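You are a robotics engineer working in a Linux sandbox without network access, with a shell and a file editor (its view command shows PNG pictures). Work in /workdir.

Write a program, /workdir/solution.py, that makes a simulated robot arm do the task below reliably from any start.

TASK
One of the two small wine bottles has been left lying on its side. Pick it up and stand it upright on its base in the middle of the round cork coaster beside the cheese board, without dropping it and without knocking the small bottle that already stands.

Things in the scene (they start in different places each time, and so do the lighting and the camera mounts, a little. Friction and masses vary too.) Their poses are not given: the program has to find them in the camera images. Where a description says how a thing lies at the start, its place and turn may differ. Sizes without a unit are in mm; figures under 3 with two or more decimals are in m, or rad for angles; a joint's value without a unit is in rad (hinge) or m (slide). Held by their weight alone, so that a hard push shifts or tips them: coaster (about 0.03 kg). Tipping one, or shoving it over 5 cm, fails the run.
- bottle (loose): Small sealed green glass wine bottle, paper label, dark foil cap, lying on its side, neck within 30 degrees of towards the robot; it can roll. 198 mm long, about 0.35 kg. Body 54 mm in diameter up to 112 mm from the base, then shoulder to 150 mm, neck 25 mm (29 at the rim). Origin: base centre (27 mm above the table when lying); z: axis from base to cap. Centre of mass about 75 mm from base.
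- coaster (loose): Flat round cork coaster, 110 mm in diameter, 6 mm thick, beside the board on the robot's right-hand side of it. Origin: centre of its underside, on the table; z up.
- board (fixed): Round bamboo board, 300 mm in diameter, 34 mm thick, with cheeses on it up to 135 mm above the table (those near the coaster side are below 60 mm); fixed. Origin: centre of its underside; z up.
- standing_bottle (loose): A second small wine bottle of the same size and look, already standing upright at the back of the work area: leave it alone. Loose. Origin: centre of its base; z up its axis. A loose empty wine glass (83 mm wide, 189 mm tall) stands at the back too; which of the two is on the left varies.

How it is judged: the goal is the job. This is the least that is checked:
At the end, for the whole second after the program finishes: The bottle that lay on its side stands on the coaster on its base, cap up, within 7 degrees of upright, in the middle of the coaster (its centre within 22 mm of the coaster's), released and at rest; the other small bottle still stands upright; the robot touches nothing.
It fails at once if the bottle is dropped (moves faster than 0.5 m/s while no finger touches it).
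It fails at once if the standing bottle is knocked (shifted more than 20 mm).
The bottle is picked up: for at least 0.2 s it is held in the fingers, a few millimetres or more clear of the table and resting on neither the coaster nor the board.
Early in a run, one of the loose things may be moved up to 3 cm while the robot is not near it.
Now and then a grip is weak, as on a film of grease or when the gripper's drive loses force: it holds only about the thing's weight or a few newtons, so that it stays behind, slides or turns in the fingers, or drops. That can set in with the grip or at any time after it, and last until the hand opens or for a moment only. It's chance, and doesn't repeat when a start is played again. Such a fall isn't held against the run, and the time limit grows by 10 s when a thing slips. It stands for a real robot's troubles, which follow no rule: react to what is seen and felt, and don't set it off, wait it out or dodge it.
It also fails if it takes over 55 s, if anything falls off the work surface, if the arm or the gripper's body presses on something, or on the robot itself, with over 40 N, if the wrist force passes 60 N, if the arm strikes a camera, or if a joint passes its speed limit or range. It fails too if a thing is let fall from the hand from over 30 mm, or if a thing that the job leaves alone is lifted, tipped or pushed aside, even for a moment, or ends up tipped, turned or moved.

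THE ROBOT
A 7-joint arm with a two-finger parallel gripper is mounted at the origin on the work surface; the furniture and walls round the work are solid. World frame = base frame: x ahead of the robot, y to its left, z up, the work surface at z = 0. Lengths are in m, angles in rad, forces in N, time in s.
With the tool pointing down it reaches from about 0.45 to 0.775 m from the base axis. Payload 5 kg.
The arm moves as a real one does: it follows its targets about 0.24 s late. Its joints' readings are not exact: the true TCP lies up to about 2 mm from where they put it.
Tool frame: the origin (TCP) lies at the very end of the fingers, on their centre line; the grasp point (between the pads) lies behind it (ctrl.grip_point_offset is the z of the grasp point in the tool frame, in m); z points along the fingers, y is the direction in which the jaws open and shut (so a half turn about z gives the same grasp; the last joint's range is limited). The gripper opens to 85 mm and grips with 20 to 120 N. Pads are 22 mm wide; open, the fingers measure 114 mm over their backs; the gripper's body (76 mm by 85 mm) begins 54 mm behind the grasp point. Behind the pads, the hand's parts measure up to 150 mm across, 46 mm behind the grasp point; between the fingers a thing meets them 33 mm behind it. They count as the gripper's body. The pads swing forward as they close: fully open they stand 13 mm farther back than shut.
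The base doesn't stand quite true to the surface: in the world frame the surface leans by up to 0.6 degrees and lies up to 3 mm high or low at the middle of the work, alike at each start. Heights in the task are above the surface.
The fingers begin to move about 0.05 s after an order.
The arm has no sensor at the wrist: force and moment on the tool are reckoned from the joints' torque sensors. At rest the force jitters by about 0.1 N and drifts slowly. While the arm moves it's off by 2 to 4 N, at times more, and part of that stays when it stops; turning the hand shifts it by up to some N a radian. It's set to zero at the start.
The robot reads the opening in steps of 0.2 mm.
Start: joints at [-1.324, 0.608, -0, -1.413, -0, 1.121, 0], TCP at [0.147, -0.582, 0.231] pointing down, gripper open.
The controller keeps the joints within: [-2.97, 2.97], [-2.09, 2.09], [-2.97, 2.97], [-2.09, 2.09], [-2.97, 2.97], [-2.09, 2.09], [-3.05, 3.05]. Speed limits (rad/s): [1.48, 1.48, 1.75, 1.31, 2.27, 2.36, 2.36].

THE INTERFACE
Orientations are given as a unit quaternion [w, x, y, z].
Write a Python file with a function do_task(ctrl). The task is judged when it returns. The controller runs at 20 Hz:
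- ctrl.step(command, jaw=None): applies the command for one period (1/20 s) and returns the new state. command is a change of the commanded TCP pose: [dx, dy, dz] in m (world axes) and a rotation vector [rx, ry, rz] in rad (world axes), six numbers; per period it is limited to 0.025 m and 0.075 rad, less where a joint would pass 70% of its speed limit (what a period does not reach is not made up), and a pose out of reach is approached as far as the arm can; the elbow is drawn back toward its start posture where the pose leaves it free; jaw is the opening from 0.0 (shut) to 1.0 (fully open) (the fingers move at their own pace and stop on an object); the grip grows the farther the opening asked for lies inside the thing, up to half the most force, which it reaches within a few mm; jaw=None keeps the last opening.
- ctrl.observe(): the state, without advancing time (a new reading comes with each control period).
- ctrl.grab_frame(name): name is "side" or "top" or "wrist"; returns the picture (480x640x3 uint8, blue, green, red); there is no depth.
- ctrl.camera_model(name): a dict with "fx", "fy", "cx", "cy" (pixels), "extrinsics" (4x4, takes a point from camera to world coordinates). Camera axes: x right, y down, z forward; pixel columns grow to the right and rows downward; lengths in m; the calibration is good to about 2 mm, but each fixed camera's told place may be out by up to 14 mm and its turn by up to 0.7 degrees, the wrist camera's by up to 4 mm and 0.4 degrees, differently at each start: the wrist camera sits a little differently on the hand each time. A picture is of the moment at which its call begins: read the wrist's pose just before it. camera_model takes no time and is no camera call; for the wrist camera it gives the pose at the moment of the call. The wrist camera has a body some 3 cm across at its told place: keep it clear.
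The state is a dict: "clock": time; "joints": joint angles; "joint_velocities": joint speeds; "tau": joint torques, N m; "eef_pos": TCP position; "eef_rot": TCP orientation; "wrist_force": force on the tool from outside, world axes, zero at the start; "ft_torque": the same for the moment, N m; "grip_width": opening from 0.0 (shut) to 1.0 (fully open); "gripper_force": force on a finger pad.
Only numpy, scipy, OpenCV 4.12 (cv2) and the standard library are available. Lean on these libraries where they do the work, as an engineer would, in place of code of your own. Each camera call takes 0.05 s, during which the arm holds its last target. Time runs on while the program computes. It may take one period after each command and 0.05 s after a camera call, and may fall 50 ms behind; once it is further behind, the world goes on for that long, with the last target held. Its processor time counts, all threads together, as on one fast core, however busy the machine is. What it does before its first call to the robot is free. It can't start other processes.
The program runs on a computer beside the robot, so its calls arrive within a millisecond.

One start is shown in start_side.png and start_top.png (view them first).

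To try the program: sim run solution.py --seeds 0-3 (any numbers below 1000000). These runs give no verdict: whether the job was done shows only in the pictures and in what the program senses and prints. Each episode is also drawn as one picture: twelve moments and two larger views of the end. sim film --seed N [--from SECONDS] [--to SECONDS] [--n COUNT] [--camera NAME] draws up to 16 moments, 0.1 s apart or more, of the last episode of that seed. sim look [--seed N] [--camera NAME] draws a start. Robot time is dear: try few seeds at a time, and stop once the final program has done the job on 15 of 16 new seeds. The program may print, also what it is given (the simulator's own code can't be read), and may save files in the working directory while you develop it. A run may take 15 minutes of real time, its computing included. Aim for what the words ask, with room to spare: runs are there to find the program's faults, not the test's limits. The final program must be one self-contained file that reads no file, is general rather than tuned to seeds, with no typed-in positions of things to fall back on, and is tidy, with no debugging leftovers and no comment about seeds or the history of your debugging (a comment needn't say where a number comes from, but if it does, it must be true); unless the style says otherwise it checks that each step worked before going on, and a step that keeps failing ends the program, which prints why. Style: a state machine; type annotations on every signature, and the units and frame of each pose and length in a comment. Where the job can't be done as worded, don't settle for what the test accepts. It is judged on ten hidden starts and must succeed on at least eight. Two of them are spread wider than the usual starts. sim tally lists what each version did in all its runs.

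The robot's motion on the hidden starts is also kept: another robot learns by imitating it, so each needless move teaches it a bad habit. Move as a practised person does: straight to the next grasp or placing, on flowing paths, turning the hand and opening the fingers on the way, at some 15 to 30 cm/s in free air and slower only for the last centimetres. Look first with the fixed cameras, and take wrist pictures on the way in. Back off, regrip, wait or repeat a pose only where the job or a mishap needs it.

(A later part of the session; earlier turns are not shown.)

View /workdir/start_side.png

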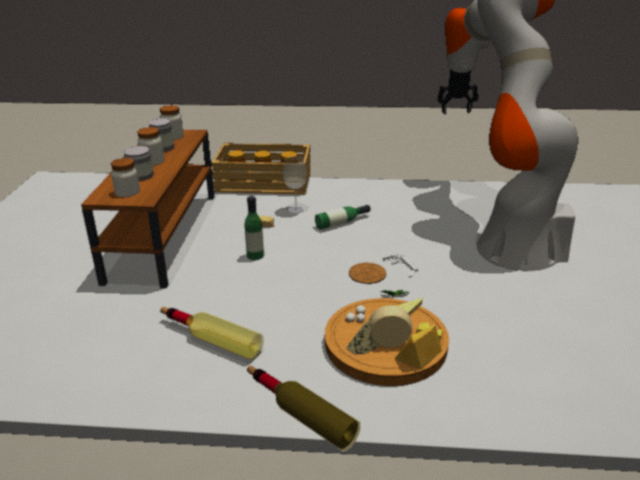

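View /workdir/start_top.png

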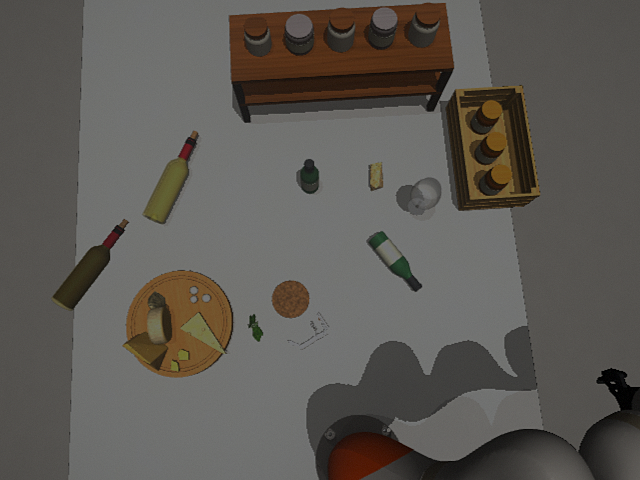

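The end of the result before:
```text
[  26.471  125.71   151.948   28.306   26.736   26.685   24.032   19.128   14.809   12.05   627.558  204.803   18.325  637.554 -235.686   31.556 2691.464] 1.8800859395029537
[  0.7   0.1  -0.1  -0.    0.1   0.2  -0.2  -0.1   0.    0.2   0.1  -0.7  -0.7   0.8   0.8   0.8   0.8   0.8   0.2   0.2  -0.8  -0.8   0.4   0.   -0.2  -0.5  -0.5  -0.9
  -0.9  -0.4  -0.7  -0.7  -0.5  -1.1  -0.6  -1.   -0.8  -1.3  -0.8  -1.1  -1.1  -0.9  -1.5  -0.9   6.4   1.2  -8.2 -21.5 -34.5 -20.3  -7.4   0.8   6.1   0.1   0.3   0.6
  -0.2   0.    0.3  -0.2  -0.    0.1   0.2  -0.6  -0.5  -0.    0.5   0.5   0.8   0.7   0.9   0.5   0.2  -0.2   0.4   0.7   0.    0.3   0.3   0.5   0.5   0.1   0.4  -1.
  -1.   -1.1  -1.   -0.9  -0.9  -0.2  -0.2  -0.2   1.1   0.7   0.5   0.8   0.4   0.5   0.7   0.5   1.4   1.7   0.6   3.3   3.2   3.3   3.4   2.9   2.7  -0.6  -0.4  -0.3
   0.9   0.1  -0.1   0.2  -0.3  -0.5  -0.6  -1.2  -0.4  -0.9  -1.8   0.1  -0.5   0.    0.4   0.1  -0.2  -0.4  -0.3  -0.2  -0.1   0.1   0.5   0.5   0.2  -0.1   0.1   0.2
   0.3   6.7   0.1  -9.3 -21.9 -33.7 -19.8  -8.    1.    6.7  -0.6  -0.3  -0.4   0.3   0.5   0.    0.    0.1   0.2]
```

```bash
cd /workdir; sed -i 's/^x=np.r_.*/x=np.r_[.026,.098,.158,.026,.001,.026,.024,.02,.016,.0125,.63,.207,.009,.642,-.237,.03,2.7]/; s/r=least_squares(res,x,loss=.soft_l1.,x_scale=.001)/r=least_squares(res,x,x_scale=.001)/' cal.py; python3 cal.py
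```

```text
[  30.481   96.366  157.065   26.848    1.157   26.952   25.631   22.157   17.56    12.915  627.64   207.173   13.668  641.137 -237.401   31.525 2691.739] 0.6287704441409896
[ 0.6  0.7  0.5 -0.1  0.   0.1  0.   0.2  0.3  0.5 -0.3  0.6 -0.2  0.7  0.8  0.8  0.8  0.9  0.9  0.6  0.6 -0.3 -0.3 -0.   0.7  0.3  1.5  1.3  1.   0.5  0.8  0.5  0.7
  1.1  1.1 -0.9 -0.7 -1.3 -0.7 -1.  -1.  -0.8 -1.4 -0.8 -0.1  0.1 -0.4 -0.4 -0.5 -0.4 -0.1  0.1  0.1 -0.   0.1  0.4  0.6 -0.1  0.1 -0.4 -0.2 -0.1  0.1  0.3 -0.6  0.1
 -0.6 -0.8 -1.  -1.2 -0.7 -0.4  0.   0.6  0.5  0.9  0.2  0.4  0.4  0.7  0.7  0.2  0.5 -1.2 -1.1 -1.1 -1.3 -1.1 -1.   0.   0.1  0.2  0.2  0.2  0.8  0.6  0.4  0.7  1.1
  1.1  1.   0.9  1.8  3.   2.6  2.2  2.4  2.5  1.7 -0.6 -1.1 -1.  -0.8 -0.9 -0.7 -1.2 -1.  -0.3 -0.6 -0.8 -1.4 -1.9 -1.   1.1  0.4 -0.1 -0.4  0.  -0.  -0.3 -0.4 -0.7
 -0.   0.2  0.5  0.4  0.1 -0.2 -0.1  0.1  0.1 -0.6 -0.6 -0.2  0.   0.3  0.5  0.6  0.8  0.7 -0.5 -0.4 -0.5  0.1  0.3 -0.2 -0.   0.4  1. ]
```

```bash
cd /workdir; cat > solution.py <<'E'
"""Stand the lying wine bottle upright in the middle of the coaster.

The hand grips the bottle at its centre of mass, leaning toward its base, so that after a
quarter turn the hand still points somewhat downward and the wrist stays clear of the table.

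Lengths are in m, angles in rad, times in s and forces in N. Positions and directions are in
the world frame unless a comment names another frame.

A hand pose is [x, y, z, yaw, tilt] of the grip centre, with the jaws opening horizontally.
Yaw is the heading of the tool's x axis (the camera's side). Tilt swings the fingers from
straight down toward that heading.
"""
from __future__ import annotations

from dataclasses import dataclass
from enum import Enum, auto
from functools import cached_property
from itertools import product
from typing import Any, Callable

import cv2
import numpy as np
from scipy.interpolate import BSpline
from scipy.ndimage import map_coordinates
from scipy.optimize import least_squares
from scipy.spatial.transform import Rotation

Array = np.ndarray
UP = np.array([0.0, 0.0, 1.0])

# Bottle, in its own frame: heights along the axis from the base, and radii (m).
PROFILE_HEIGHT = np.array([0.0, 0.112, 0.122, 0.131, 0.140, 0.150, 0.198])
PROFILE_RADIUS = np.array([0.027, 0.027, 0.0256, 0.0222, 0.0176, 0.0128, 0.0128])
BODY_RADIUS, BOTTLE_LENGTH, MASS_HEIGHT = 0.027, 0.198, 0.075
LABEL_LOW, LABEL_HIGH, CAP_LOW = 0.030, 0.096, 0.157
BAND_HEIGHT, SHOULDER_HEIGHT = 0.015, 0.122  # middles of the two green parts

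# Other things (m).
COASTER_RADIUS, COASTER_HEIGHT = 0.055, 0.006
BOARD_RADIUS, BOARD_HEIGHT, CHEESE_HEIGHT = 0.150, 0.034, 0.135
GLASS_RADIUS = 0.042
WORK_AREA = ((0.2, 1.0), (-0.6, 0.75))  # x and y ranges searched in the fixed cameras

# Arm: each joint's axis in its own frame and the length of the link after it (m).
JOINT_AXES = np.array([[0, 0, 1], [0, 1, 0], [0, 0, 1], [0, -1, 0], [0, 0, 1], [0, 1, 0], [0, 0, 1.0]])
LINK_LENGTHS = (0.36, 0.0, 0.42, 0.0, 0.40, 0.0, 0.2995)
JOINT_RANGE = np.array([2.97, 2.09, 2.97, 2.09, 2.97, 2.09, 3.05])  # rad
JOINT_SPEED = np.array([1.48, 1.48, 1.75, 1.31, 2.27, 2.36, 2.36])  # rad/s
PERIOD = 0.05  # s
LAG_GAIN = 0.35  # the arm follows like two first-order filters with this gain per period

# Hand.
GRIP_DEPTH = 0.016  # m from the TCP back to the grip centre, where the bottle's axis passes
JAW_SPAN, JAW_GRIP = 0.085, 0.040  # m: fully open, and the opening asked for when gripping
HAND_SPHERES = np.array([  # x, y, z, radius (m), tool axes, from the grip centre
    [0.0, 0.047, -0.005, 0.012], [0.0, -0.047, -0.005, 0.012],  # fingers
    [0.0, 0.052, -0.048, 0.023], [0.0, -0.052, -0.048, 0.023],  # finger linkages
    [0.0, 0.0, -0.095, 0.043], [0.081, -0.010, -0.127, 0.022],  # palm, camera
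    [0.0, 0.0, -0.175, 0.055], [0.0, 0.0, -0.283, 0.090]])  # flange, wrist

# Motion.
TRAVEL_SPEED, TOUCH_SPEED, TURN_SPEED = 0.29, 0.010, 1.1  # m/s, m/s, rad/s
CARRY_CLEARANCE = 0.035  # m under the carried bottle
TOUCH_GAP = 0.005  # m under the bottle at which the feeling descent begins
WITHDRAWAL = 0.075  # m back along the fingers after letting go
TOUCH_FORCE, BUMP_FORCE = 3.5, 30.0  # N
CENTRE_TOLERANCE = 0.015  # m between the bottle's and the coaster's centres
MAX_PICKS, MAX_LOOKS, TIME_LIMIT, SLIP_ALLOWANCE = 5, 5, 54.0, 10.0  # counts; s


class TaskFailed(Exception):
    """A step kept failing; the message says which."""


# ---------------------------------------------------------------- geometry

def unit(vector: Array) -> Array:
    return vector / np.linalg.norm(vector)


def wrap(angle: float) -> float:
    return (angle + np.pi) % (2 * np.pi) - np.pi


def tool_axes(pose: Array) -> Array:
    """Tool-to-world rotation matrices (..., 3, 3) of hand poses (..., 5)."""
    cy, sy, ct, st = np.cos(pose[..., 3]), np.sin(pose[..., 3]), np.cos(pose[..., 4]), np.sin(pose[..., 4])
    rows = [cy * ct, sy, cy * st, sy * ct, -cy, sy * st, st, 0 * cy, -ct]
    return np.stack(rows, -1).reshape(pose.shape[:-1] + (3, 3))


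def raised(pose: Array, height: float) -> Array:
    return pose + np.r_[UP * height, 0, 0]


def backed(pose: Array, distance: float) -> Array:
    """The hand pose drawn back along the fingers by a distance (m)."""
    return pose - np.r_[tool_axes(pose)[:, 2] * distance, 0, 0]


@dataclass(frozen=True)
class Bottle:
    """A bottle's pose. A "hold" is the same in tool axes, from the grip centre."""
    centre: Array  # centre of mass (m)
    axis: Array  # unit vector from base to cap

    def at(self, height: float | Array) -> Array:
        """Points on the axis (m) at heights (m) from the base."""
        return self.centre + np.multiply.outer(height - MASS_HEIGHT, self.axis)

    def to_world(self, hand: Array) -> Bottle:
        axes = tool_axes(hand)
        return Bottle(hand[:3] + axes @ self.centre, axes @ self.axis)

    def to_tool(self, hand: Array) -> Bottle:
        axes = tool_axes(hand)
        return Bottle((self.centre - hand[:3]) @ axes, self.axis @ axes)

    @property
    def upright(self) -> bool:
        return self.axis[2] > 0.7

    @property
    def lowest(self) -> float:
        """World z (m) of the bottle's lowest point."""
        rims = PROFILE_RADIUS * np.linalg.norm(self.axis[:2])
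        return float(np.min(self.at(PROFILE_HEIGHT)[:, 2] - rims))

    @property
    def lean(self) -> float:
        """Of a hold: the angle (rad) by which the fingers lean toward the bottle's base."""
        return float(np.arctan2(-self.axis[2], -self.axis[0]))

    @property
    def placeable(self) -> bool:
        """Of a hold: the pads are on the body, and hand and camera would clear the table."""
        grip_height = MASS_HEIGHT - self.centre @ self.axis
        off_axis = np.linalg.norm(self.at(grip_height))
        camera_height = grip_height + 0.127 * np.sin(self.lean) - 0.081 * np.cos(self.lean)
        return grip_height < 0.115 and off_axis < 0.014 and camera_height > 0.022


def ideal_hold(lean: float) -> Bottle:
    return Bottle(np.zeros(3), -np.array([np.cos(lean), 0.0, np.sin(lean)]))


def grasp_pose(bottle: Bottle, lean: float, yaw: float) -> Array:
    """The hand pose that grips a resting bottle; a lying one sets the yaw, to the nearest turn."""
    if bottle.upright:
        return np.r_[bottle.centre, yaw, lean - np.pi / 2]
    heading = np.arctan2(-bottle.axis[1], -bottle.axis[0])
    return np.r_[bottle.centre, yaw + wrap(heading - yaw), lean]


def place_pose(hold: Bottle, coaster: Array, yaw: float) -> Array:
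    """The hand pose that has the bottle upright, TOUCH_GAP above the centre of the coaster's top."""
    pose = np.r_[coaster + UP * (MASS_HEIGHT + TOUCH_GAP), yaw, hold.lean - np.pi / 2]
    pose[:3] -= tool_axes(pose) @ hold.centre
    return pose


# ---------------------------------------------------------------- vision

def signed_distance(mask: Array) -> Array:
    """Distance (pixels) to the edge of a mask, negative inside."""
    distance = cv2.distanceTransform(1 - mask, cv2.DIST_L2, 5) - cv2.distanceTransform(mask, cv2.DIST_L2, 5)
    return cv2.blur(distance - 0.5 * np.sign(distance), (3, 3))


class View:
    """One picture, with its camera's geometry and its colour masks."""

    def __init__(self, image: Array, model: dict[str, Any], on_wrist: bool) -> None:
        extrinsics = np.asarray(model["extrinsics"])
        self.axes, self.origin = extrinsics[:3, :3], extrinsics[:3, 3]
        self.focal = np.array([model["fx"], model["fy"]])
        self.principal = np.array([model["cx"], model["cy"]])
        self.on_wrist = on_wrist
        sample = image[::12, ::12].reshape(-1, 3).astype(np.float32)
        grey = sample[(sample.min(1) > 0.7 * sample.max(1)) & (sample.min(1) > 30)]
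        tint = np.median(grey / grey.mean(1, keepdims=True), 0) if len(grey) > 50 else np.ones(3)
        smooth = cv2.split(cv2.GaussianBlur(image, (3, 3), 0))
        blue, green, red = (channel * np.float32(1 / gain) for channel, gain in zip(smooth, tint))
        self.green = ((0.89 * green > np.maximum(red, blue) + 1) & (blue > 0.6 * red)).astype(np.uint8)
        self.orange = ((0.76 * red > blue + 2) & (red > green)).astype(np.uint8)
        self.fingers = np.zeros_like(self.green)
        if on_wrist:
            black = ((green < 18) & (red < 18) & (self.green == 0)).astype(np.uint8)
            self.fingers = cv2.dilate(cv2.erode(black, np.ones((5, 5))), np.ones((25, 25)))

    @cached_property
    def green_distance(self) -> Array:
        return signed_distance(self.green)

    @cached_property
    def blobs(self) -> Array:
        """Centroids (pixels) of the largest green patches."""
        _, _, stats, centroids = cv2.connectedComponentsWithStats(self.green)
        areas = stats[1:, cv2.CC_STAT_AREA]
        order = np.argsort(-areas)[:8]
        return centroids[1:][order[areas[order] > (300 if self.on_wrist else 15)]]

    def project(self, points: Array) -> Array:
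        """Pixels (..., 2) of world points (..., 3)."""
        local = (points - self.origin) @ self.axes
        return local[..., :2] / np.maximum(local[..., 2:], 0.01) * self.focal + self.principal

    def lift(self, pixel: Array, height: float) -> Array:
        """The world point (m) seen at a pixel, given its world z (m)."""
        ray = self.axes @ np.r_[(pixel - self.principal) / self.focal, 1.0]
        return self.origin + ray * (height - self.origin[2]) / ray[2]

    def sample(self, image: Array, points: Array, outside: float | None = None) -> Array:
        """Values of an image where world points appear; outside it, the given or the nearest value."""
        pixels = np.moveaxis(self.project(points), -1, 0)[::-1]
        mode = "nearest" if outside is None else "constant"
        return map_coordinates(image, pixels, order=1, output=float, mode=mode, cval=outside or 0.0)


def ring_points(bottle: Bottle, eye: Array, heights: Array, angles: Array) -> Array:
    """Points (m) on the bottle's surface; angle 0 (rad, about the axis) faces the eye."""
    toward = eye - bottle.centre
    facing = unit(toward - (toward @ bottle.axis) * bottle.axis)
    outward = np.cos(angles)[..., None] * facing + np.sin(angles)[..., None] * np.cross(bottle.axis, facing)
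    return bottle.at(heights) + np.interp(heights, PROFILE_HEIGHT, PROFILE_RADIUS)[..., None] * outward


def green_outline(bottle: Bottle, eye: Array) -> Array:
    """Points (m) on the outline of the bottle's green parts as seen from the eye."""
    eye_height = (eye - bottle.at(0.0)) @ bottle.axis
    eye_radius = np.linalg.norm(eye - bottle.at(eye_height))
    flanks = np.r_[np.linspace(0.005, LABEL_LOW - 0.003, 7), np.linspace(LABEL_HIGH + 0.003, CAP_LOW - 0.004, 12)]
    below, radius, above = (np.interp(flanks + d, PROFILE_HEIGHT, PROFILE_RADIUS) for d in (-0.002, 0, 0.002))
    grazing = np.arccos(np.clip((radius - (above - below) / 0.004 * (flanks - eye_height)) / eye_radius, -1, 1))
    arc = np.linspace(-1.0, 1.0, 9)
    heights = np.r_[flanks, flanks, np.repeat([0.001, LABEL_LOW, LABEL_HIGH, CAP_LOW], arc.size)]
    angles = np.r_[grazing, -grazing, arc + (np.pi if eye_height < 0 else 0), arc, arc, arc]
    return ring_points(bottle, eye, heights, angles)


def draw_bottle(view: View, bottle: Bottle) -> Array:
    """An image of the bottle: 0 for background, 1 for label and cap, 2 for green glass."""
    heights = np.array([0, LABEL_LOW, LABEL_HIGH, 0.112, 0.126, 0.150, CAP_LOW, BOTTLE_LENGTH])
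    colours = (2, 1, 2, 2, 2, 2, 1)
    grid = np.meshgrid(heights, np.linspace(0, 2 * np.pi, 20, endpoint=False), indexing="ij")
    rings = np.round(view.project(ring_points(bottle, view.origin, *grid)) * 4).astype(np.int32)
    eye_height = (view.origin - bottle.at(0.0)) @ bottle.axis
    image = np.zeros_like(view.green)
    for i in np.argsort(-np.maximum(heights[:-1] - eye_height, eye_height - heights[1:])):
        cv2.fillConvexPoly(image, cv2.convexHull(rings[i:i + 2].reshape(-1, 2)), colours[i], shift=2)
    return image


def bottle_match(view: View, bottle: Bottle) -> float:
    """Overlap (0 to 1) of the green expected of a bottle with the green seen on and around it."""
    drawn = draw_bottle(view, bottle)
    margin = 15 if view.on_wrist else 5
    region = (cv2.dilate(drawn, np.ones((margin, margin))) > 0) & (view.fingers == 0)
    expected, seen = drawn[region] == 2, view.green[region] > 0
    return np.count_nonzero(expected & seen) / max(np.count_nonzero(expected | seen), 3000 if view.on_wrist else 1)


def fit_bottle(view: View, guess: Bottle, shifts: Array, pivots: Array) -> Bottle:
    """Fit the outline by shifting along, and turning about, the given world directions (rows)."""
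    def moved(x: Array) -> Bottle:  # x in mm and centiradians
        turn = cv2.Rodrigues(0.01 * x[len(shifts):] @ pivots)[0]
        return Bottle(guess.centre + 0.001 * x[:len(shifts)] @ shifts, turn @ guess.axis)

    def misfit(x: Array, visible: Array) -> Array:
        outline = green_outline(moved(x), view.origin)[visible]
        return np.r_[view.sample(view.green_distance, outline), 0.02 * x]

    x = np.zeros(len(shifts) + len(pivots))
    for scale in (4.0, 1.0):
        visible = view.sample(view.fingers, green_outline(moved(x), view.origin), outside=1.0) < 0.5
        x = least_squares(misfit, x, args=(visible,), loss="soft_l1", f_scale=scale, max_nfev=7,
                          xtol=1e-2, ftol=1e-2, x_scale=10.0).x
    return moved(x)


def find_lying(view: View) -> list[Bottle]:
    """Lying bottles in a fixed camera, the best match first."""
    found = []
    spots = [view.lift(blob, BODY_RADIUS) for blob in view.blobs]
    for band, shoulder in product(spots, spots):
        if abs(np.linalg.norm(shoulder - band) - (SHOULDER_HEIGHT - BAND_HEIGHT)) < 0.025:
            axis = unit(shoulder - band)
            guess = Bottle(shoulder + axis * (MASS_HEIGHT - SHOULDER_HEIGHT), axis)
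            bottle = fit_bottle(view, guess, np.eye(3)[:2], UP[None])
            found.append((bottle_match(view, bottle), bottle))
    return [bottle for match, bottle in sorted(found, key=lambda item: -item[0]) if match > 0.62]


def find_standing(view: View) -> list[Bottle]:
    """Standing bottles in a fixed camera, the best match first."""
    guesses = [Bottle(view.lift(blob, SHOULDER_HEIGHT) + UP * (MASS_HEIGHT - SHOULDER_HEIGHT), UP)
               for blob in view.blobs]
    found = [(bottle_match(view, bottle), bottle) for bottle in guesses]
    return [bottle for match, bottle in sorted(found, key=lambda item: -item[0]) if match > 0.42]


def track_bottle(view: View, prior: Bottle, pivots: Array, reach: float) -> Bottle | None:
    """The bottle in a wrist picture, within a reach (m) of its expected pose."""
    guesses = [prior]
    for blob, height in product(view.blobs[:4], (BAND_HEIGHT, SHOULDER_HEIGHT)):
        anchor = prior.at(height)
        ray = unit(view.axes @ np.r_[(blob - view.principal) / view.focal, 1.0])
        shift = view.origin + ray * ((anchor - view.origin) @ view.axes[:, 2]) / (ray @ view.axes[:, 2]) - anchor
        if np.linalg.norm(shift) < reach:
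            guesses.append(Bottle(prior.centre + shift, prior.axis))
    bottle = fit_bottle(view, max(guesses, key=lambda guess: bottle_match(view, guess)), np.eye(3), pivots)
    near = np.linalg.norm(bottle.centre - prior.centre) < reach
    return bottle if near and bottle_match(view, bottle) > 0.85 else None


def find_disc(view: View, radius: float, height: float, area: Array, hidden: Array) -> tuple[Array, float]:
    """Centre (m) and score (up to 1) of the best orange disc at a world z, in x and y ranges (m)."""
    cell = radius / 14
    xs, ys = (np.arange(low - 1.4 * radius, high + 1.4 * radius, cell) for low, high in area)
    grid = np.stack(np.broadcast_arrays(xs[:, None], ys[None], height), -1)
    evidence = view.sample((2 * view.orange.astype(np.int8) - 1) * (hidden == 0), grid, outside=0.0)
    spread = np.hypot(*np.mgrid[-19:20, -19:20]) / 14
    inner, outer = spread < 0.97, (spread > 1.05) & (spread < 1.35)
    kernel = (inner / inner.sum() - outer / outer.sum()) / 2
    scores = cv2.matchTemplate(evidence.astype(np.float32), kernel.astype(np.float32), cv2.TM_CCORR)
    _, score, _, (column, row) = cv2.minMaxLoc(scores)
    return grid[row + 19, column + 19], score


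def fit_coaster(view: View, guess: Array, hidden: Array) -> Array | None:
    """Centre of the coaster's top (m) from its rim; only the wrist camera measures its height."""
    angles = np.linspace(0, 2 * np.pi, 60, endpoint=False)
    outward = np.c_[np.cos(angles), np.sin(angles), 0 * angles]
    wall_seen = outward @ (view.origin - guess) > COASTER_RADIUS
    rim = guess + COASTER_RADIUS * outward - np.outer(wall_seen, UP * COASTER_HEIGHT)
    rim = rim[view.sample(hidden, rim, outside=1.0) < 0.5]
    if len(rim) < 27:
        return None
    distance = signed_distance(view.orange)
    shifts = 0.001 * np.eye(3)[:3 if view.on_wrist else 2]
    fit = least_squares(lambda x: view.sample(distance, rim + x @ shifts), np.zeros(len(shifts)),
                        loss="soft_l1", max_nfev=12, xtol=1e-2, ftol=1e-3, x_scale=5.0)
    centre = guess + fit.x @ shifts
    fits = np.count_nonzero(np.abs(fit.fun) < 2.0) >= 27 and abs(centre[2] - COASTER_HEIGHT) < 0.015
    return centre if fits else None


def find_coaster(view: View, prior: Array | None, hidden: Array) -> Array | None:
    """Centre of the coaster's top (m), near its expected place if there is one."""
    area = np.array(WORK_AREA) if prior is None else prior[:2, None] + [-0.06, 0.06]
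    height = COASTER_HEIGHT if prior is None or not view.on_wrist else prior[2]
    guess, score = find_disc(view, COASTER_RADIUS, height, area, hidden)
    return fit_coaster(view, guess, hidden) if score > (0.35 if view.on_wrist else 0.65) else None


# ---------------------------------------------------------------- planning

@dataclass
class Scene:
    coaster: Array  # centre of its top (m)
    board: Array  # centre of its top (m)
    bystander: Bottle  # the bottle that already stands; the wine glass is in a row with it


@dataclass
class Route:
    poses: Array  # hand poses (n, 5)
    joints: Array  # the joint angles expected at them (n, 7), rad


def spline(controls: list[Array], count: int = 33) -> Array:
    """Hand poses (count, 5) on a smooth curve from the first control pose to the last."""
    degree = min(3, len(controls) - 1)
    knots = np.r_[[0.0] * degree, np.linspace(0, 1, len(controls) - degree + 1), [1.0] * degree]
    return BSpline(knots, np.array(controls), degree)(np.linspace(0, 1, count))


def reach_path(start: Array, grasp: Array, upright: bool) -> Array:
    """To the grasp: down onto a lying bottle, along the fingers onto a standing one."""
    away = np.r_[-tool_axes(grasp)[:, 2] if upright else UP, 0, 0]
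    ahead = (start - grasp) @ away
    aside = np.linalg.norm((start - grasp - ahead * away) * [1, 1, 1, 0.1, 0.1])
    standoff = min(0.15, max(ahead, 0.0) + 2 * aside)
    entry = grasp + away * standoff
    leave = start if upright else raised(start, max(0.0, standoff - ahead))
    middle = [leave + (entry - leave) * share for share in ((0.3, 0.65) if ahead > 0.12 else (0.0, 0.6))]
    return spline([start, *middle, entry, grasp + away * standoff / 2, grasp])


def carry_path(start: Array, place: Array, hold: Bottle, bow: float) -> Array:
    """Up, across while turning, and down; the middle bows toward the robot by `bow` (m)."""
    def cleared(pose: Array) -> Array:
        return raised(pose, max(0.0, CARRY_CLEARANCE + COASTER_HEIGHT - hold.to_world(pose).lowest))

    middle = [cleared(start + (place - start) * share - [bow, 0, 0, 0, 0]) for share in (0.3, 0.7)]
    return spline([start, cleared(start), *middle, raised(place, CARRY_CLEARANCE), place])


def forward_kinematics(joints: Array) -> tuple[Array, Array, Array]:
    """Grip centres (b, 3), tool axes (b, 3, 3) and Jacobians (b, 6, 7) of joint angles (b, 7)."""
    turns = Rotation.from_rotvec((joints[..., None] * JOINT_AXES).reshape(-1, 3)).as_matrix().reshape(-1, 7, 3, 3)
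    point, axes = np.zeros((len(joints), 3)), np.eye(3)
    origins, directions = [], []
    for i, length in enumerate(LINK_LENGTHS):
        axes = axes @ turns[:, i]
        origins.append(point)
        directions.append(axes @ JOINT_AXES[i])
        point = point + axes[..., 2] * length
    point = point - axes[..., 2] * GRIP_DEPTH
    spin = np.stack(directions, 1)
    sweep = np.cross(spin, point[:, None] - np.stack(origins, 1))
    return point, axes * [-1, -1, 1], np.concatenate([sweep, spin], 2).transpose(0, 2, 1)


def predict_joints(paths: Array, start: Array, rest: Array) -> tuple[Array, Array]:
    """Joint angles (b, n, 7) along paths (b, n, 5), and each path's worst miss (m or rad)."""
    joints = np.tile(start, (len(paths), 1))
    wanted, track, miss = tool_axes(paths), [], np.zeros(len(paths))
    point, axes, jacobian = forward_kinematics(joints)

    def pose_error(i: int) -> Array:
        turn = wanted[:, i] @ axes.transpose(0, 2, 1)
        return np.c_[paths[:, i, :3] - point, (turn - turn.transpose(0, 2, 1))[:, [2, 0, 1], [1, 2, 0]] / 2]

    for i in range(paths.shape[1]):
        transposed = jacobian.transpose(0, 2, 1)
        pull = 0.035 * (rest - joints)[..., None]
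        demand = pose_error(i)[..., None] - jacobian @ pull
        change = pull + transposed @ np.linalg.solve(jacobian @ transposed + 2e-4 * np.eye(6), demand)
        joints = joints + change[..., 0]
        point, axes, jacobian = forward_kinematics(joints)
        miss = np.maximum(miss, np.abs(pose_error(i)).max(1))
        track.append(joints)
    return np.stack(track, 1), miss


def segment_times(poses: Array, joints: Array, speed: float | Array = TRAVEL_SPEED) -> Array:
    """The time (s) each segment of a path needs within the speed (m/s), turn and joint limits."""
    steps = np.diff(poses, axis=-2)
    return np.maximum.reduce([np.linalg.norm(steps[..., :3], axis=-1) / speed,
                              np.linalg.norm(steps[..., 3:], axis=-1) / TURN_SPEED,
                              (np.abs(np.diff(joints, axis=-2)) / (0.5 * JOINT_SPEED)).max(-1)])


def clearance(paths: Array, centre: Array, radius: float, height: float) -> Array:
    """Least distance (m) along each path between the hand and a cylinder standing on the table."""
    spheres = paths[..., None, :3] + HAND_SPHERES[:, :3] @ tool_axes(paths).swapaxes(-1, -2)
    beside = np.linalg.norm(spheres[..., :2] - centre[:2], axis=-1) - radius
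    above = spheres[..., 2] - height
    distance = np.hypot(np.maximum(beside, 0), np.maximum(above, 0)) + np.minimum(np.maximum(beside, above), 0)
    return (distance - HAND_SPHERES[:, 3]).min((1, 2))


def path_costs(paths: Array, joints: Array, miss: Array, scene: Scene) -> Array:
    """Each path's duration (s) plus penalties for tight places; infinite if the arm cannot follow it."""
    def tightness(room: Array, wanted: float) -> Array:
        return np.maximum(1 - room / wanted, 0) ** 2

    far = 10.0  # m: the back row is modelled as the side of a cylinder this large
    row_centre = np.array([scene.bystander.centre[0] - GLASS_RADIUS + far, 0.0])
    row_room = clearance(paths, row_centre, far, BOTTLE_LENGTH)
    bystander_room = clearance(paths, scene.bystander.centre, BODY_RADIUS, BOTTLE_LENGTH)
    board_room = np.minimum(clearance(paths, scene.board, BOARD_RADIUS, BOARD_HEIGHT),
                            clearance(paths, scene.board, BOARD_RADIUS - 0.02, CHEESE_HEIGHT))
    joint_room = (JOINT_RANGE - np.abs(joints)).min((1, 2))
    bend = np.abs(joints[..., 3]).min(1)
    cost = (segment_times(paths, joints).sum(1) + 2 * tightness(row_room, 0.09) + 4 * tightness(bystander_room, 0.05)
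            + 4 * tightness(board_room, 0.04) + 2 * tightness(joint_room, 0.15) + 2 * tightness(bend, 0.7))
    feasible = (joint_room > 0.02) & (miss < 0.03) & (bend > 0.25) & (bystander_room > 0) & (board_room > -0.01)
    return np.where(feasible, cost, np.inf)


def carry_options(start: Array, hold: Bottle, coaster: Array, spacing: float) -> list[Array]:
    """Carry paths to the coaster, with the hand's final yaw varied in steps of `spacing` (rad)."""
    sideways = np.arctan2(coaster[1], coaster[0]) - np.pi / 2
    yaws = sideways + np.arange(-1.2, 0.65, spacing)
    places = [place_pose(hold, coaster, yaw + turn) for yaw in yaws for turn in (-2 * np.pi, 0, 2 * np.pi)
              if abs(yaw + turn - start[3]) < 4.5]
    return [carry_path(start, place, hold, bow) for place in places for bow in (0.0, 0.06)]


def with_withdrawal(path: Array) -> Array:
    return np.vstack([path, spline([path[-1], backed(path[-1], WITHDRAWAL)], 4)[1:]])


def plan_carry(robot: Robot, hold: Bottle, scene: Scene) -> Route | None:
    """The cheapest way from the present pose to the coaster."""
    options = carry_options(robot.target, hold, scene.coaster, 0.15)
    paths = np.array([with_withdrawal(path) for path in options])
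    joints, miss = predict_joints(paths, robot.joints, robot.rest)
    costs = path_costs(paths, joints, miss, scene)
    best = int(np.argmin(costs))
    return Route(options[best], joints[best, :len(options[best])]) if np.isfinite(costs[best]) else None


def plan_pick(robot: Robot, bottle: Bottle, scene: Scene) -> tuple[Route, float] | None:
    """The reach, and the lean of its grasp (rad), that make the whole job cheapest."""
    start, best_lean = robot.target, 0.44
    turns = np.arange(-5, 6) * 0.45 if bottle.upright else (-2 * np.pi, 0.0, 2 * np.pi)
    leans = (best_lean, 0.3) if bottle.upright else (best_lean, 0.35, 0.26)
    grasps = [(grasp_pose(bottle, lean, start[3] + turn), lean) for lean, turn in product(leans, turns)]
    grasps = [(grasp, lean) for grasp, lean in grasps if abs(grasp[3] - start[3]) < 4.8]
    reaches = np.array([reach_path(start, grasp, bottle.upright) for grasp, _ in grasps])
    joints, miss = predict_joints(reaches, robot.joints, robot.rest)
    costs = path_costs(reaches, joints, miss, scene) + [5 * (best_lean - lean) for _, lean in grasps]
    if bottle.upright:
        costs[clearance(reaches, bottle.centre, 0.02, BOTTLE_LENGTH) < 0] = np.inf
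    best, best_cost = None, np.inf
    for i in np.argsort(costs)[:6]:
        if costs[i] >= best_cost - 1.5:
            break
        grasp, lean = grasps[i]
        carries = np.array([with_withdrawal(p) for p in carry_options(grasp, ideal_hold(lean), scene.coaster, 0.3)])
        cost = costs[i] + path_costs(carries, *predict_joints(carries, joints[i, -1], robot.rest), scene).min()
        if cost < best_cost:
            best, best_cost = (Route(reaches[i], joints[i]), lean), cost
    return best


# ---------------------------------------------------------------- motion

class Robot:
    """The controller, commanded and read in hand poses."""

    def __init__(self, ctrl: Any) -> None:
        self.ctrl = ctrl
        self.state = ctrl.observe()
        self.rest = self.joints.copy()  # the posture toward which the controller draws the elbow
        self.target = np.zeros(5)  # the hand pose last commanded
        self.target = self.pose
        self.home = self.target.copy()
        self.deadline = TIME_LIMIT
        self.delay_line = np.tile(self.target, (3, 1))  # the target, on its way through the arm's lag

    @property
    def clock(self) -> float:
        return self.state["clock"]

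    @property
    def joints(self) -> Array:
        return np.asarray(self.state["joints"])

    @property
    def force(self) -> Array:
        """Force on the tool (N)."""
        return np.asarray(self.state["wrist_force"])

    @property
    def opening(self) -> float:
        """Distance between the pads (m)."""
        return self.state["grip_width"] * JAW_SPAN

    @property
    def pose(self) -> Array:
        """The measured hand pose, its yaw within half a turn of the target's."""
        axes = Rotation.from_quat(self.state["eef_rot"], scalar_first=True).as_matrix()
        yaw = self.target[3] + wrap(np.arctan2(axes[0, 1], -axes[1, 1]) - self.target[3])
        return np.r_[self.state["eef_pos"] - GRIP_DEPTH * axes[:, 2], yaw, np.arctan2(axes[2, 0], -axes[2, 2])]

    def command(self, pose: Array, opening: float | None = None) -> None:
        """Spend one period commanding a hand pose, and a jaw opening (m) if one is given."""
        old, new = tool_axes(self.target), tool_axes(pose)
        shift = pose[:3] - self.target[:3] + GRIP_DEPTH * (new - old)[:, 2]
        turn = Rotation.from_matrix(new @ old.T).as_rotvec()
        jaw = None if opening is None else opening / JAW_SPAN
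        state = self.ctrl.step(np.r_[shift, turn], jaw)
        self.advance(state, 1)
        self.target = pose.copy()
        self.delay_line[0] = pose
        if self.clock > self.deadline:
            raise TaskFailed("out of time")

    def advance(self, state: dict[str, Any], least: int) -> None:
        """Take in a new reading. Motion that the controller left out is written off the target."""
        for _ in range(max(least, round((state["clock"] - self.clock) / PERIOD))):
            for stage in (1, 2):
                self.delay_line[stage] += LAG_GAIN * (self.delay_line[stage - 1] - self.delay_line[stage])
        self.state = state

    def look(self, camera: str) -> tuple[View, Array]:
        """A picture, and the hand pose at which it was taken."""
        self.advance(self.ctrl.observe(), 0)
        hand, model = self.pose, self.ctrl.camera_model(camera)
        return View(self.ctrl.grab_frame(camera), model, camera == "wrist"), hand

    def wait(self, done: Callable[[], bool], timeout: float, opening: float | None = None) -> bool:
        """Hold the target until a condition is met or the timeout (s) has passed."""
        end = self.clock + timeout
        while True:
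            self.command(self.target, opening)
            if done() or self.clock >= end:
                return done()

    def settle(self, tolerance: float = 0.002) -> bool:
        """Wait until the hand is within a tolerance (m) of its target."""
        return self.wait(lambda: np.linalg.norm(self.pose[:3] - self.target[:3]) < tolerance, 1.0)

    def route(self, controls: list[Array]) -> Route:
        """A smooth route from the present target by way of control poses."""
        path = spline([self.target, *controls])
        return Route(path, predict_joints(path[None], self.joints, self.rest)[0][0])


class Glide:
    """Follows a route one period at a time, slowing toward its end, while its goal is being refined."""

    def __init__(self, robot: Robot, route: Route, end_speed: float, gate: float = 0.0) -> None:
        """`end_speed` is in m/s. The last `gate` m are entered only once the goal is confirmed."""
        self.robot, self.poses = robot, route.poses
        lengths = np.linalg.norm(np.diff(self.poses[:, :3], axis=0), axis=1)
        self.distances = np.r_[np.cumsum(lengths[::-1])[::-1], 0.0]  # m still to go from each pose
        speeds = np.minimum(TRAVEL_SPEED, end_speed + 2.2 * (self.distances[1:] + lengths / 2))
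        self.times = np.r_[0.0, np.cumsum(segment_times(self.poses, route.joints, speeds) + 1e-6)]
        self.gate_time = np.interp(-gate, -self.distances, self.times)
        self.confirmed = gate == 0.0
        self.time = self.pace = self.held_up = 0.0
        self.offset, self.wanted_offset = np.zeros(5), np.zeros(5)
        self.steps = 0

    @property
    def goal(self) -> Array:
        return self.poses[-1] + self.wanted_offset

    @property
    def to_go(self) -> float:
        """Path length (m) not yet commanded."""
        return float(np.interp(self.time, self.times, self.distances))

    @property
    def finished(self) -> bool:
        return self.time >= self.times[-1] and np.abs(self.wanted_offset - self.offset).max() < 0.001

    def aim(self, goal: Array) -> None:
        self.wanted_offset = goal - self.poses[-1]

    def step(self, opening: float | None = None) -> None:
        error = self.wanted_offset - self.offset
        excess = max(1.0, np.linalg.norm(error[:3]) / 0.016, np.linalg.norm(error[3:]) / 0.05)
        self.offset += 0.3 * error / excess
        self.pace = min(1.0, self.pace + 0.14)
        if not self.confirmed or np.linalg.norm(error[:2]) > 0.008:
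            self.pace = min(self.pace, max(0.0, self.gate_time - self.time) / 0.2)
        self.held_up = self.held_up + PERIOD if self.pace < 0.1 else 0.0
        self.time += self.pace * PERIOD
        self.steps += 1
        pose = np.array([np.interp(self.time, self.times, column) for column in self.poses.T])
        self.robot.command(pose + self.offset, opening)

    @property
    def bumped(self) -> bool:
        return self.steps > 6 and np.linalg.norm(self.robot.force) > BUMP_FORCE

    def run(self, opening: float | None = None) -> None:
        """Follow the route to its end, or until the hand meets something."""
        while not self.finished:
            self.step(opening)
            if self.bumped:
                self.robot.command(self.robot.pose)
                return


# ---------------------------------------------------------------- the job

class Step(Enum):
    SURVEY = auto()
    REACH = auto()
    GRIP = auto()
    CARRY = auto()
    LOWER = auto()
    RELEASE = auto()
    VERIFY = auto()
    SET_DOWN = auto()
    LET_GO = auto()
    FIND_AGAIN = auto()
    DONE = auto()


class Job:
    """The state machine: each step's method returns the step to take next."""

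    scene: Scene
    bottle: Bottle  # where the bottle rests, world frame
    hold: Bottle  # how it sits in the hand, tool frame

    def __init__(self, ctrl: Any) -> None:
        self.robot = Robot(ctrl)
        self.picks = 0
        self.gap = TOUCH_GAP  # m expected under the bottle when the feeling descent begins

    def run(self) -> None:
        steps = {Step.SURVEY: self.survey, Step.REACH: self.reach, Step.GRIP: self.grip,
                 Step.CARRY: self.carry, Step.LOWER: self.lower, Step.RELEASE: self.release,
                 Step.VERIFY: self.verify, Step.SET_DOWN: self.set_down, Step.LET_GO: self.let_go,
                 Step.FIND_AGAIN: self.find_again}
        step = Step.SURVEY
        while step is not Step.DONE:
            step = steps[step]()

    def report(self, message: str) -> None:
        print(f"{self.robot.clock:5.1f} s: {message}")

    def survey(self) -> Step:
        """Find everything with the fixed cameras; the side one fills in what the top one misses."""
        found: dict[str, Any] = {}
        for camera in ("top", "side") * MAX_LOOKS:
            view, _ = self.robot.look(camera)
            board, score = find_disc(view, BOARD_RADIUS, BOARD_HEIGHT, np.array(WORK_AREA), view.fingers)
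            lying = find_lying(view)
            standing = [bottle for bottle in find_standing(view) if not overlaps(view, bottle, lying)]
            seen = {"lying bottle": next(iter(lying), None), "standing bottle": next(iter(standing), None),
                    "coaster": find_coaster(view, None, view.fingers), "board": board if score > 0.5 else None}
            found = {name: thing for name, thing in seen.items() if thing is not None} | found
            if len(found) == len(seen):
                self.scene = Scene(found["coaster"], found["board"], found["standing bottle"])
                self.bottle = found["lying bottle"]
                return Step.REACH
        raise TaskFailed("could not see the " + " or the ".join(sorted(set(seen) - set(found))))

    def reach(self) -> Step:
        """Go to the grasp, correcting it with wrist pictures on the way in."""
        robot = self.robot
        self.picks += 1
        if self.picks > MAX_PICKS:
            raise TaskFailed(f"the bottle is not on the coaster after {MAX_PICKS} tries")
        plan = plan_pick(robot, self.bottle, self.scene)
        if plan is None and self.stand_aside():
            plan = plan_pick(robot, self.bottle, self.scene)
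        if plan is None:
            raise TaskFailed("the bottle is where the arm cannot take it to the coaster")
        route, lean = plan
        glide = Glide(robot, route, end_speed=0.04, gate=0.065)
        while not glide.finished:
            glide.step(JAW_SPAN)
            if glide.bumped or glide.held_up > 1.0:
                self.report("bumped on the way in" if glide.bumped else "the bottle is not where it was")
                robot.command(robot.pose)
                return Step.LET_GO
            if glide.steps % 4 == 1 and glide.to_go < 0.2 and (glide.to_go > 0.012 or not glide.confirmed):
                seen = self.see_resting(robot.look("wrist")[0], self.bottle)
                if seen is not None:
                    self.bottle, glide.confirmed = seen, True
                    glide.aim(grasp_pose(seen, lean, glide.goal[3]))
        robot.settle(0.004)
        return Step.GRIP

    def see_resting(self, view: View, expected: Bottle) -> Bottle | None:
        """The bottle in a wrist picture, if it rests on the table or the coaster as expected."""
        seen = track_bottle(view, expected, np.zeros((0, 3)) if expected.upright else UP[None], 0.07)
        return seen if seen is not None and -0.008 < seen.lowest < 0.02 else None

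    def see_hold(self, view: View, hand: Array) -> Bottle | None:
        """The hold in a wrist picture, if the bottle is still between the fingers."""
        seen = track_bottle(view, self.hold.to_world(hand), tool_axes(hand)[:, 1][None], 0.05)
        return None if seen is None else seen.to_tool(hand)

    def grip(self) -> Step:
        """Close on the bottle, and meanwhile see whether the coaster has been moved."""
        robot = self.robot
        robot.command(robot.target, JAW_GRIP)
        view, _ = robot.look("top")
        coaster = find_coaster(view, self.scene.coaster, view.fingers)
        if coaster is not None:
            self.scene.coaster = coaster
        firm = robot.wait(lambda: robot.state["gripper_force"] > 25, 0.8)
        if not firm or abs(robot.opening - 2 * BODY_RADIUS) > 0.005:
            self.report(f"bad grip: {robot.opening * 1000:.0f} mm, {robot.state['gripper_force']:.0f} N")
            return Step.LET_GO
        self.hold = self.bottle.to_tool(robot.pose)
        self.hold = self.see_hold(*robot.look("wrist")) or self.hold
        return Step.CARRY

    def carry(self) -> Step:
        """Lift, turn upright and bring over the coaster, watching the hold and the coaster."""
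        robot, scene = self.robot, self.scene
        route = plan_carry(robot, self.hold, scene)
        if route is None:
            self.report("no way to the coaster with this hold")
            return Step.SET_DOWN
        glide = Glide(robot, route, end_speed=TOUCH_SPEED + 0.005, gate=0.018)
        first_hold, misses = self.hold, 0
        while not glide.finished and glide.held_up < 1.0:
            glide.step()
            if robot.opening < JAW_GRIP + 0.004:
                return self.slipped("the bottle left the fingers", Step.LET_GO)
            if glide.bumped:
                self.report("bumped while carrying")
                robot.command(robot.pose)
                return Step.SET_DOWN
            if glide.steps % 5 and not misses:
                continue
            view, hand = robot.look("wrist")
            hold = self.see_hold(view, hand)
            misses = misses + 1 if hold is None else 0
            if misses > 2:
                return self.slipped("lost sight of the bottle in the hand", Step.SET_DOWN)
            self.hold = hold or self.hold
            if not self.hold.placeable:
                return self.slipped("the bottle slid too far in the fingers", Step.SET_DOWN)
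            if np.linalg.norm(self.hold.at(0.0) - first_hold.at(0.0)) > 0.008:
                robot.deadline = TIME_LIMIT + SLIP_ALLOWANCE
            if glide.to_go < 0.15:
                coaster = self.see_coaster(view, self.hold.to_world(hand))
                if coaster is not None:
                    scene.coaster, glide.confirmed = coaster, True
            glide.aim(place_pose(self.hold, scene.coaster, glide.goal[3]))
        self.gap = self.hold.to_world(robot.target).lowest - scene.coaster[2]
        return Step.LOWER

    def see_coaster(self, view: View, bottle: Bottle) -> Array | None:
        """The coaster in a wrist picture in which the bottle may hide a part of it."""
        hidden = cv2.dilate(draw_bottle(view, bottle), np.ones((13, 13))) | view.fingers
        return find_coaster(view, self.scene.coaster, hidden)

    def slipped(self, message: str, then: Step) -> Step:
        self.report(message)
        self.robot.deadline = TIME_LIMIT + SLIP_ALLOWANCE
        return then

    def feel_down(self, depth: float) -> bool:
        """Descend slowly, by at most a depth (m), until the bottle is felt to rest on something."""
        robot = self.robot
        floor = robot.target[2] - depth
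        forces = [robot.force[2]]
        while robot.target[2] > floor and robot.opening > JAW_GRIP + 0.004:
            robot.command(raised(robot.target, -TOUCH_SPEED * PERIOD))
            if robot.force[2] > min(np.median(forces[-8:]) + TOUCH_FORCE, BUMP_FORCE):
                robot.command(raised(robot.target, robot.pose[2] - robot.target[2]))
                return True
            forces.append(robot.force[2])
        return False

    def lower(self) -> Step:
        """Put the base on the coaster by feel."""
        if not self.feel_down(self.gap + 0.010):
            self.report("felt no firm touch on the coaster")
        return Step.RELEASE

    def release(self) -> Step:
        """Open the fingers and draw them clear of the bottle."""
        robot = self.robot
        self.bottle = Bottle(self.hold.to_world(robot.pose).centre, UP)
        if not robot.wait(lambda: robot.opening > 0.072, 1.5, JAW_SPAN):
            raise TaskFailed("the fingers do not open")
        Glide(robot, robot.route([backed(robot.target, WITHDRAWAL)]), end_speed=0.1).run()
        robot.settle(0.005)
        return Step.VERIFY

    def verify(self) -> Step:
        """See that the bottle stands in the middle of the coaster."""
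        for _ in range(2):
            view, _ = self.robot.look("wrist")
            bottle = self.see_resting(view, self.bottle)
            if bottle is None:
                continue
            coaster = self.see_coaster(view, bottle)
            if coaster is not None:
                self.bottle, self.scene.coaster = bottle, coaster
                return self.judge(bottle, coaster)
        self.report("the wrist camera does not show the bottle on the coaster")
        return Step.FIND_AGAIN

    def judge(self, bottle: Bottle, coaster: Array) -> Step:
        """Done if the standing bottle is centred, otherwise move it."""
        off_centre = np.linalg.norm((bottle.centre - coaster)[:2])
        self.report(f"the bottle stands {off_centre * 1000:.0f} mm from the middle of the coaster")
        return Step.DONE if off_centre < CENTRE_TOLERANCE else Step.REACH

    def set_down(self) -> Step:
        """Put a badly held bottle down where it is: on its base if nearly upright, else on its side."""
        robot = self.robot
        pose, held = robot.pose, self.hold.to_world(robot.pose)
        if held.lowest > 0.012 and robot.opening > JAW_GRIP + 0.004:
            on_base = held.upright and self.hold.lean > 0.1
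            pose[4] = self.hold.lean - (np.pi / 2 if on_base else 0.0)
            rest = raised(pose, 0.018 - self.hold.to_world(pose).lowest)
            Glide(robot, robot.route([raised(rest, 0.02), rest]), end_speed=TOUCH_SPEED).run()
        else:
            robot.command(pose)
        self.feel_down(max(0.0, self.hold.to_world(robot.target).lowest) + 0.005)
        return Step.LET_GO

    def let_go(self) -> Step:
        """After a mishap: open the hand and draw it back far enough to see the bottle."""
        robot = self.robot
        if not robot.wait(lambda: robot.opening > 0.080, 1.5, JAW_SPAN):
            raise TaskFailed("the fingers do not open")
        if robot.target[4] < -0.5:
            clear = backed(robot.target, WITHDRAWAL)
        else:
            clear = raised(robot.target, max(0.0, 0.11 - robot.target[2]))
        Glide(robot, robot.route([clear]), end_speed=0.1).run()
        robot.settle(0.005)
        return Step.FIND_AGAIN

    def stand_aside(self) -> bool:
        """Move the hand up and part of the way home, out of the cameras' way; False if already there."""
        robot = self.robot
        start = robot.target
        if np.linalg.norm(start[:2] - robot.home[:2]) < 0.2:
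            return False
        bearing, home_bearing = np.arctan2(start[1], start[0]), np.arctan2(robot.home[1], robot.home[0])
        swings = np.linspace(bearing, max(home_bearing, bearing - 0.7), 3)[1:]
        arc = [np.array([0.56 * np.cos(swing), 0.56 * np.sin(swing), 0.28, swing, 0.0]) for swing in swings]
        arc[0][3:] = (start[3:] + arc[1][3:]) / 2
        Glide(robot, robot.route([raised(start, max(0.0, 0.28 - start[2])), *arc]), end_speed=0.1).run()
        robot.settle(0.005)
        return True

    def sight(self, camera: str) -> tuple[Bottle | None, Array | None]:
        """The bottle, lying or standing, and the coaster in a fixed camera."""
        view, _ = self.robot.look(camera)
        lying = find_lying(view)
        standing = [bottle for bottle in find_standing(view) if bottle_match(view, bottle) > 0.6
                    and np.linalg.norm(bottle.centre - self.scene.bystander.centre) > 0.08]
        return next(iter(lying + standing), None), find_coaster(view, self.scene.coaster, view.fingers)

    def find_again(self) -> Step:
        """Find the bottle after a mishap, and let it come to rest."""
        robot = self.robot
        for _ in range(MAX_LOOKS):
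            for camera in ("top", "side"):
                bottle, coaster = self.sight(camera)
                while bottle is not None:
                    robot.wait(lambda: False, 0.3)
                    before, (bottle, coaster) = bottle, self.sight(camera)
                    if bottle is not None and np.linalg.norm(bottle.centre - before.centre) < 0.003:
                        self.bottle = bottle
                        if coaster is not None and camera == "top":
                            self.scene.coaster = coaster
                        return self.judge(bottle, coaster) if bottle.upright and coaster is not None else Step.REACH
            self.stand_aside()
        raise TaskFailed("could not find the bottle again")


def overlaps(view: View, bottle: Bottle, others: list[Bottle]) -> bool:
    """Whether a bottle's shoulder appears on one of the other bottles."""
    return any(view.sample(draw_bottle(view, other), bottle.at(np.array([SHOULDER_HEIGHT])))[0] > 0
               for other in others)


def do_task(ctrl: Any) -> None:
    try:
        Job(ctrl).run()
    except TaskFailed as failure:
        print(f"stopped: {failure}")
E
cat > tv.py <<'E'
import solution as S,pickle,numpy as np,cv2,time,glob
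np.set_printoptions(precision=1,suppress=True,linewidth=170)
log,pics=pickle.load(open('d/p2.pkl','rb'))
def fixed(im,m,tag):
    t=time.process_time();v=S.View(im,m,False);L=S.find_lying(v);St=S.find_standing(v);c=S.find_coaster(v,None,v.fingers);b,sc=S.find_disc(v,.15,.034,np.array(S.WORK_AREA),v.fingers)
    print(tag,'L',[(x.centre[:2]*1e3,round(S.bottle_match(v,x),2)) for x in L],'S',[(x.centre[:2]*1e3,round(S.bottle_match(v,x),2),S.overlaps(v,x,L)) for x in St],'C',None if c is None else c[:2]*1e3,round(S.find_disc(v,.055,.006,np.array(S.WORK_AREA),v.fingers)[1],2),'B',b[:2]*1e3,round(sc,2),int((time.process_time()-t)*1e3))
for n,tag,s,m,im in pics:
    if n!='wrist':fixed(im,m,n+tag)
for f in sorted(glob.glob('pics/look_*'),key=lambda f:int(f[10:-4])):
    if f[10:-4] not in('7','8'):fixed(cv2.imread(f),pics[0][3],f[10:-4])
from scipy.spatial.transform import Rotation as Ro
B=S.find_lying(S.View(pics[0][4],pics[0][3],False))[0];hold=None;C=np.array([.63,.21,.006])
for n,tag,s,m,im in pics:
    if n!='wrist':continue
    t=time.process_time();v=S.View(im,m,True);R=Ro.from_quat(s['eef_rot'],scalar_first=True).as_matrix()
    hand=np.r_[s['eef_pos']-.016*R[:,2],np.arctan2(R[0,1],-R[1,1]),np.arctan2(R[2,0],-R[2,2])];c=None
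    if tag in('app','pre','down','at'):
        b=S.track_bottle(v,B,S.UP[None],.07);B=b or B;hold=B.to_tool(hand)
    elif tag in('back','end','open'):
        b=S.track_bottle(v,S.Bottle(B.centre,S.UP),np.zeros((0,3)),.07)
    else:
        b=S.track_bottle(v,hold.to_world(hand),R[:,1][None],.05);B=b or B
        if b:hold=b.to_tool(hand)
    if b and s['clock']>9:c=S.find_coaster(v,C,cv2.dilate(S.draw_bottle(v,b),np.ones((13,13)))|v.fingers)
    print(tag,round(s['clock'],2),b and (b.centre*1e3,round(S.bottle_match(v,b),2),round(b.lowest*1e3,1)),hold.centre*1e3,round(np.degrees(hold.lean),1),None if c is None else c*1e3,int((time.process_time()-t)*1e3))
E
OMP_NUM_THREADS=1 python3 tv.py | sed 's/np.float64//g;s/array//g;s/np\.//g'
```

```text
topstart L [(([ 583.4, -207.4]), (0.86)), (([ 600. , -215.7]), (0.68))] S [(([ 530.4, -168.5]), (0.45), True)] C [631.2 213.2] 0.99 B [515.  497.1] 0.97 75
sidestart L [(([ 572.3, -167.6]), (0.79)), (([ 587.7, -179.7]), (0.72))] S [(([ 765.6, -184.6]), (0.55), False), (([527.6,  38.6]), (0.46), True)] C [615.1 244.1] 0.98 B [504.3 529.3] 0.9 64
topover L [] S [(([641.3, 205. ]), (0.47), False)] C None 0.6 B [515.  497.1] 0.97 23
sideover L [] S [(([632.9, 165.1]), (0.7), False), (([ 765.8, -185.1]), (0.56), False)] C [614.9 244.2] 0.98 B [504.3 529.3] 0.91 27
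topend L [] S [(([ 775.1, -245.5]), (0.45), False)] C None 0.61 B [515.  497.1] 0.97 21
sideend L [] S [(([620.7, 244.1]), (0.56), False), (([ 766. , -185.2]), (0.56), False)] C [615.2 244.2] 0.68 B [504.3 529.3] 0.91 28
1 L [(([ 583.4, -207.4]), (0.86)), (([ 600. , -215.7]), (0.68))] S [(([ 530.4, -168.5]), (0.45), True)] C [631.2 213.2] 0.99 B [515.  497.1] 0.97 64
2 L [(([657.3,   3.9]), (0.9)), (([671.7,  14.6]), (0.64))] S [(([602.6, -15.2]), (0.43), True)] C [552.2 170. ] 0.99 B [525.7 475.7] 0.98 44
3 L [(([ 509.8, -175.6]), (0.81)), (([ 525.7, -180. ]), (0.63))] S [(([ 458.1, -146.2]), (0.42), True)] C [578.2 251.2] 0.99 B [472.1 540. ] 0.96 44
4 L [(([ 625.9, -193.3]), (0.84)), (([ 643.5, -198.3]), (0.66))] S [(([ 567.7, -162.9]), (0.43), True)] C [473.6 202.8] 0.99 B [504.3 497.1] 0.97 42
5 L [(([565.4, -62.8]), (0.84)), (([582.1, -67.3]), (0.66))] S [] C [565.3 146.7] 0.99 B [493.6 465. ] 0.89 44
6 L [(([ 612.9, -120.8]), (0.81)), (([ 628.8, -128.7]), (0.65))] S [(([558.2, -87.9]), (0.43), True)] C [492.8 207.5] 0.99 B [461.4 540. ] 0.87 53
9 L [(([ 565.7, -192.5]), (0.79)), (([ 579.1, -204.3]), (0.64))] S [(([ 520.2, -146.6]), (0.43), True)] C [570.9 184.1] 0.99 B [493.6 550.7] 0.97 47
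10 L [(([465.8, -87.4]), (0.85)), (([479.1, -98.9]), (0.64))] S [(([425.1, -46.9]), (0.45), True)] C [486.1 183.8] 0.99 B [525.7 443.6] 0.97 43
11 L [(([516.6,  67.7]), (0.8)), (([533.3,  66.1]), (0.62))] S [(([462.7,  74.5]), (0.44), True)] C [468.7 208.9] 0.99 B [482.9 561.4] 0.97 42
12 L [(([664.6,   8.7]), (0.82)), (([683.5,   6.9]), (0.67))] S [] C [528.4 160.9] 1.0 B [568.6 432.9] 0.97 42
13 L [(([536.9, -72.1]), (0.88)), (([550.5, -62.6]), (0.62))] S [(([486.8, -84.7]), (0.45), True)] C [533.6 266.8] 0.99 B [440.  572.1] 0.96 41
14 L [(([559.5,   3.5]), (0.81)), (([572.8,  -9.6]), (0.65))] S [(([514.4,  40.7]), (0.43), True)] C [529.9 146.7] 0.98 B [472.1 529.3] 0.88 41
15 L [(([513.8, -49.6]), (0.83)), (([530.9, -48.8]), (0.63))] S [] C [634.6 127.5] 0.99 B [515.  497.1] 0.91 41
16 L [(([ 526.8, -207.4]), (0.81)), (([ 542.4, -216.7]), (0.65))] S [(([ 478. , -165.7]), (0.43), True)] C [497.4 234.8] 1.0 B [504.3 540. ] 0.91 45
17 L [(([603.4, -74.9]), (0.79))] S [] C [630.  182.2] 0.99 B [504.3 475.7] 0.97 42
18 L [(([506.6, -85.8]), (0.81)), (([522.6, -91.9]), (0.63))] S [] C [524.7 253.1] 0.98 B [482.9 550.7] 0.96 43
19 L [(([ 488.2, -195.5]), (0.72))] S [] C [503.5 212.5] 0.99 B [472.1 572.1] 0.96 39
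20 L [(([538.7,  18.3]), (0.78))] S [] C [557.5 222.2] 0.98 B [515.  475.7] 0.98 41
app 0.7 None [-229.  -500.7  210.4] 1.1 None 11
app 1.35 None [-125.5 -419.8  178.1] 6.0 None 12
app 2.0 (([ 574.2, -197. ,   32.3]), (0.88), 5.3) [ -47.5 -268.7  142.9] 13.4 None 21
app 2.65 (([ 573.1, -201.3,   30.6]), (0.95), 3.6) [ -28.  -106.9  115.5] 20.4 None 20
app 3.3 (([ 573.1, -204.2,   30.1]), (0.96), 3.1) [-46.9 -11.5  86.1] 24.5 None 16
pre 3.95 (([ 573.1, -204.5,   30.3]), (0.96), 3.3) [-50.8   0.3  81.1] 25.0 None 19
down 4.6 (([ 573.1, -204.6,   30.6]), (0.96), 3.6) [-40.6   0.2  58.9] 25.0 None 17
down 5.25 (([ 573.3, -204.7,   31.5]), (0.96), 4.5) [-12.9  -0.7   0.2] 25.0 None 17
at 5.8 (([ 573.3, -204.7,   32. ]), (0.96), 5.0) [ -7.7  -0.9 -10.9] 25.0 None 16
grip 6.85 (([ 573.1, -206.7,   31.9]), (0.96), 4.7) [ -7.2   1.1 -10.4] 25.1 None 18
lift 7.3 (([ 572.9, -206.7,   40.6]), (0.96), 13.6) [ -7.2   1.1 -10.1] 24.9 None 16
lift 7.75 (([ 573. , -206.8,   77.9]), (0.96), 50.9) [ -7.2   1.1 -10.2] 25.0 None 16
carry 8.3 (([ 574.1, -198.2,   92.4]), (0.96), 63.1) [ -7.2   1.2 -10.3] 25.1 None 15
carry 8.85 (([ 581.5, -153.4,   99.8]), (0.95), 58.8) [ -7.1   1.  -11. ] 25.8 None 16
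carry 9.4 (([595.9, -79.2, 112. ]), (0.91), 52.4) [ -6.5  -1.3 -13.5] 27.7 None 21
carry 9.95 None [ -6.5  -1.3 -13.5] 27.7 None 21
carry 10.5 None [ -6.5  -1.3 -13.5] 27.7 None 19
carry 11.05 (([629.1, 156.3, 130.6]), (0.91), 52.9) [ -6.8  -2.7 -12.8] 27.7 [621.4 217.7  12.8] 26
carry 11.6 (([628.4, 198.4, 131.5]), (0.96), 56.1) [ -7.1   1.  -10.6] 25.6 [622.6 216.1  12.5] 28
over 12.25 (([628.3, 205.5, 131.7]), (0.96), 56.5) [ -7.1   1.7 -10.2] 25.2 [622.9 215.8  12.5] 25
low 13.5 (([628.3, 205.1, 107.2]), (0.96), 31.9) [ -7.1   1.7 -10.6] 25.6 [622.1 216.4  12.8] 23
touch 16.2 None [ -7.1   1.7 -10.6] 25.6 None 23
open 17.05 (([628.1, 205.7,  88.9]), (0.96), 13.9) [ -7.1   1.7 -10.6] 25.6 [621.7 216.7  13.2] 26
back 17.6 (([628. , 205.9,  88.9]), (0.95), 13.9) [ -7.1   1.7 -10.6] 25.6 [621.7 217.3  13.1] 28
back 18.15 (([627.6, 206.8,  89. ]), (0.95), 14.0) [ -7.1   1.7 -10.6] 25.6 [622.  218.7  13. ] 25
end 18.7 (([627.6, 207.2,  89. ]), (0.96), 14.0) [ -7.1   1.7 -10.6] 25.6 [622.1 219.   12.9] 25
```

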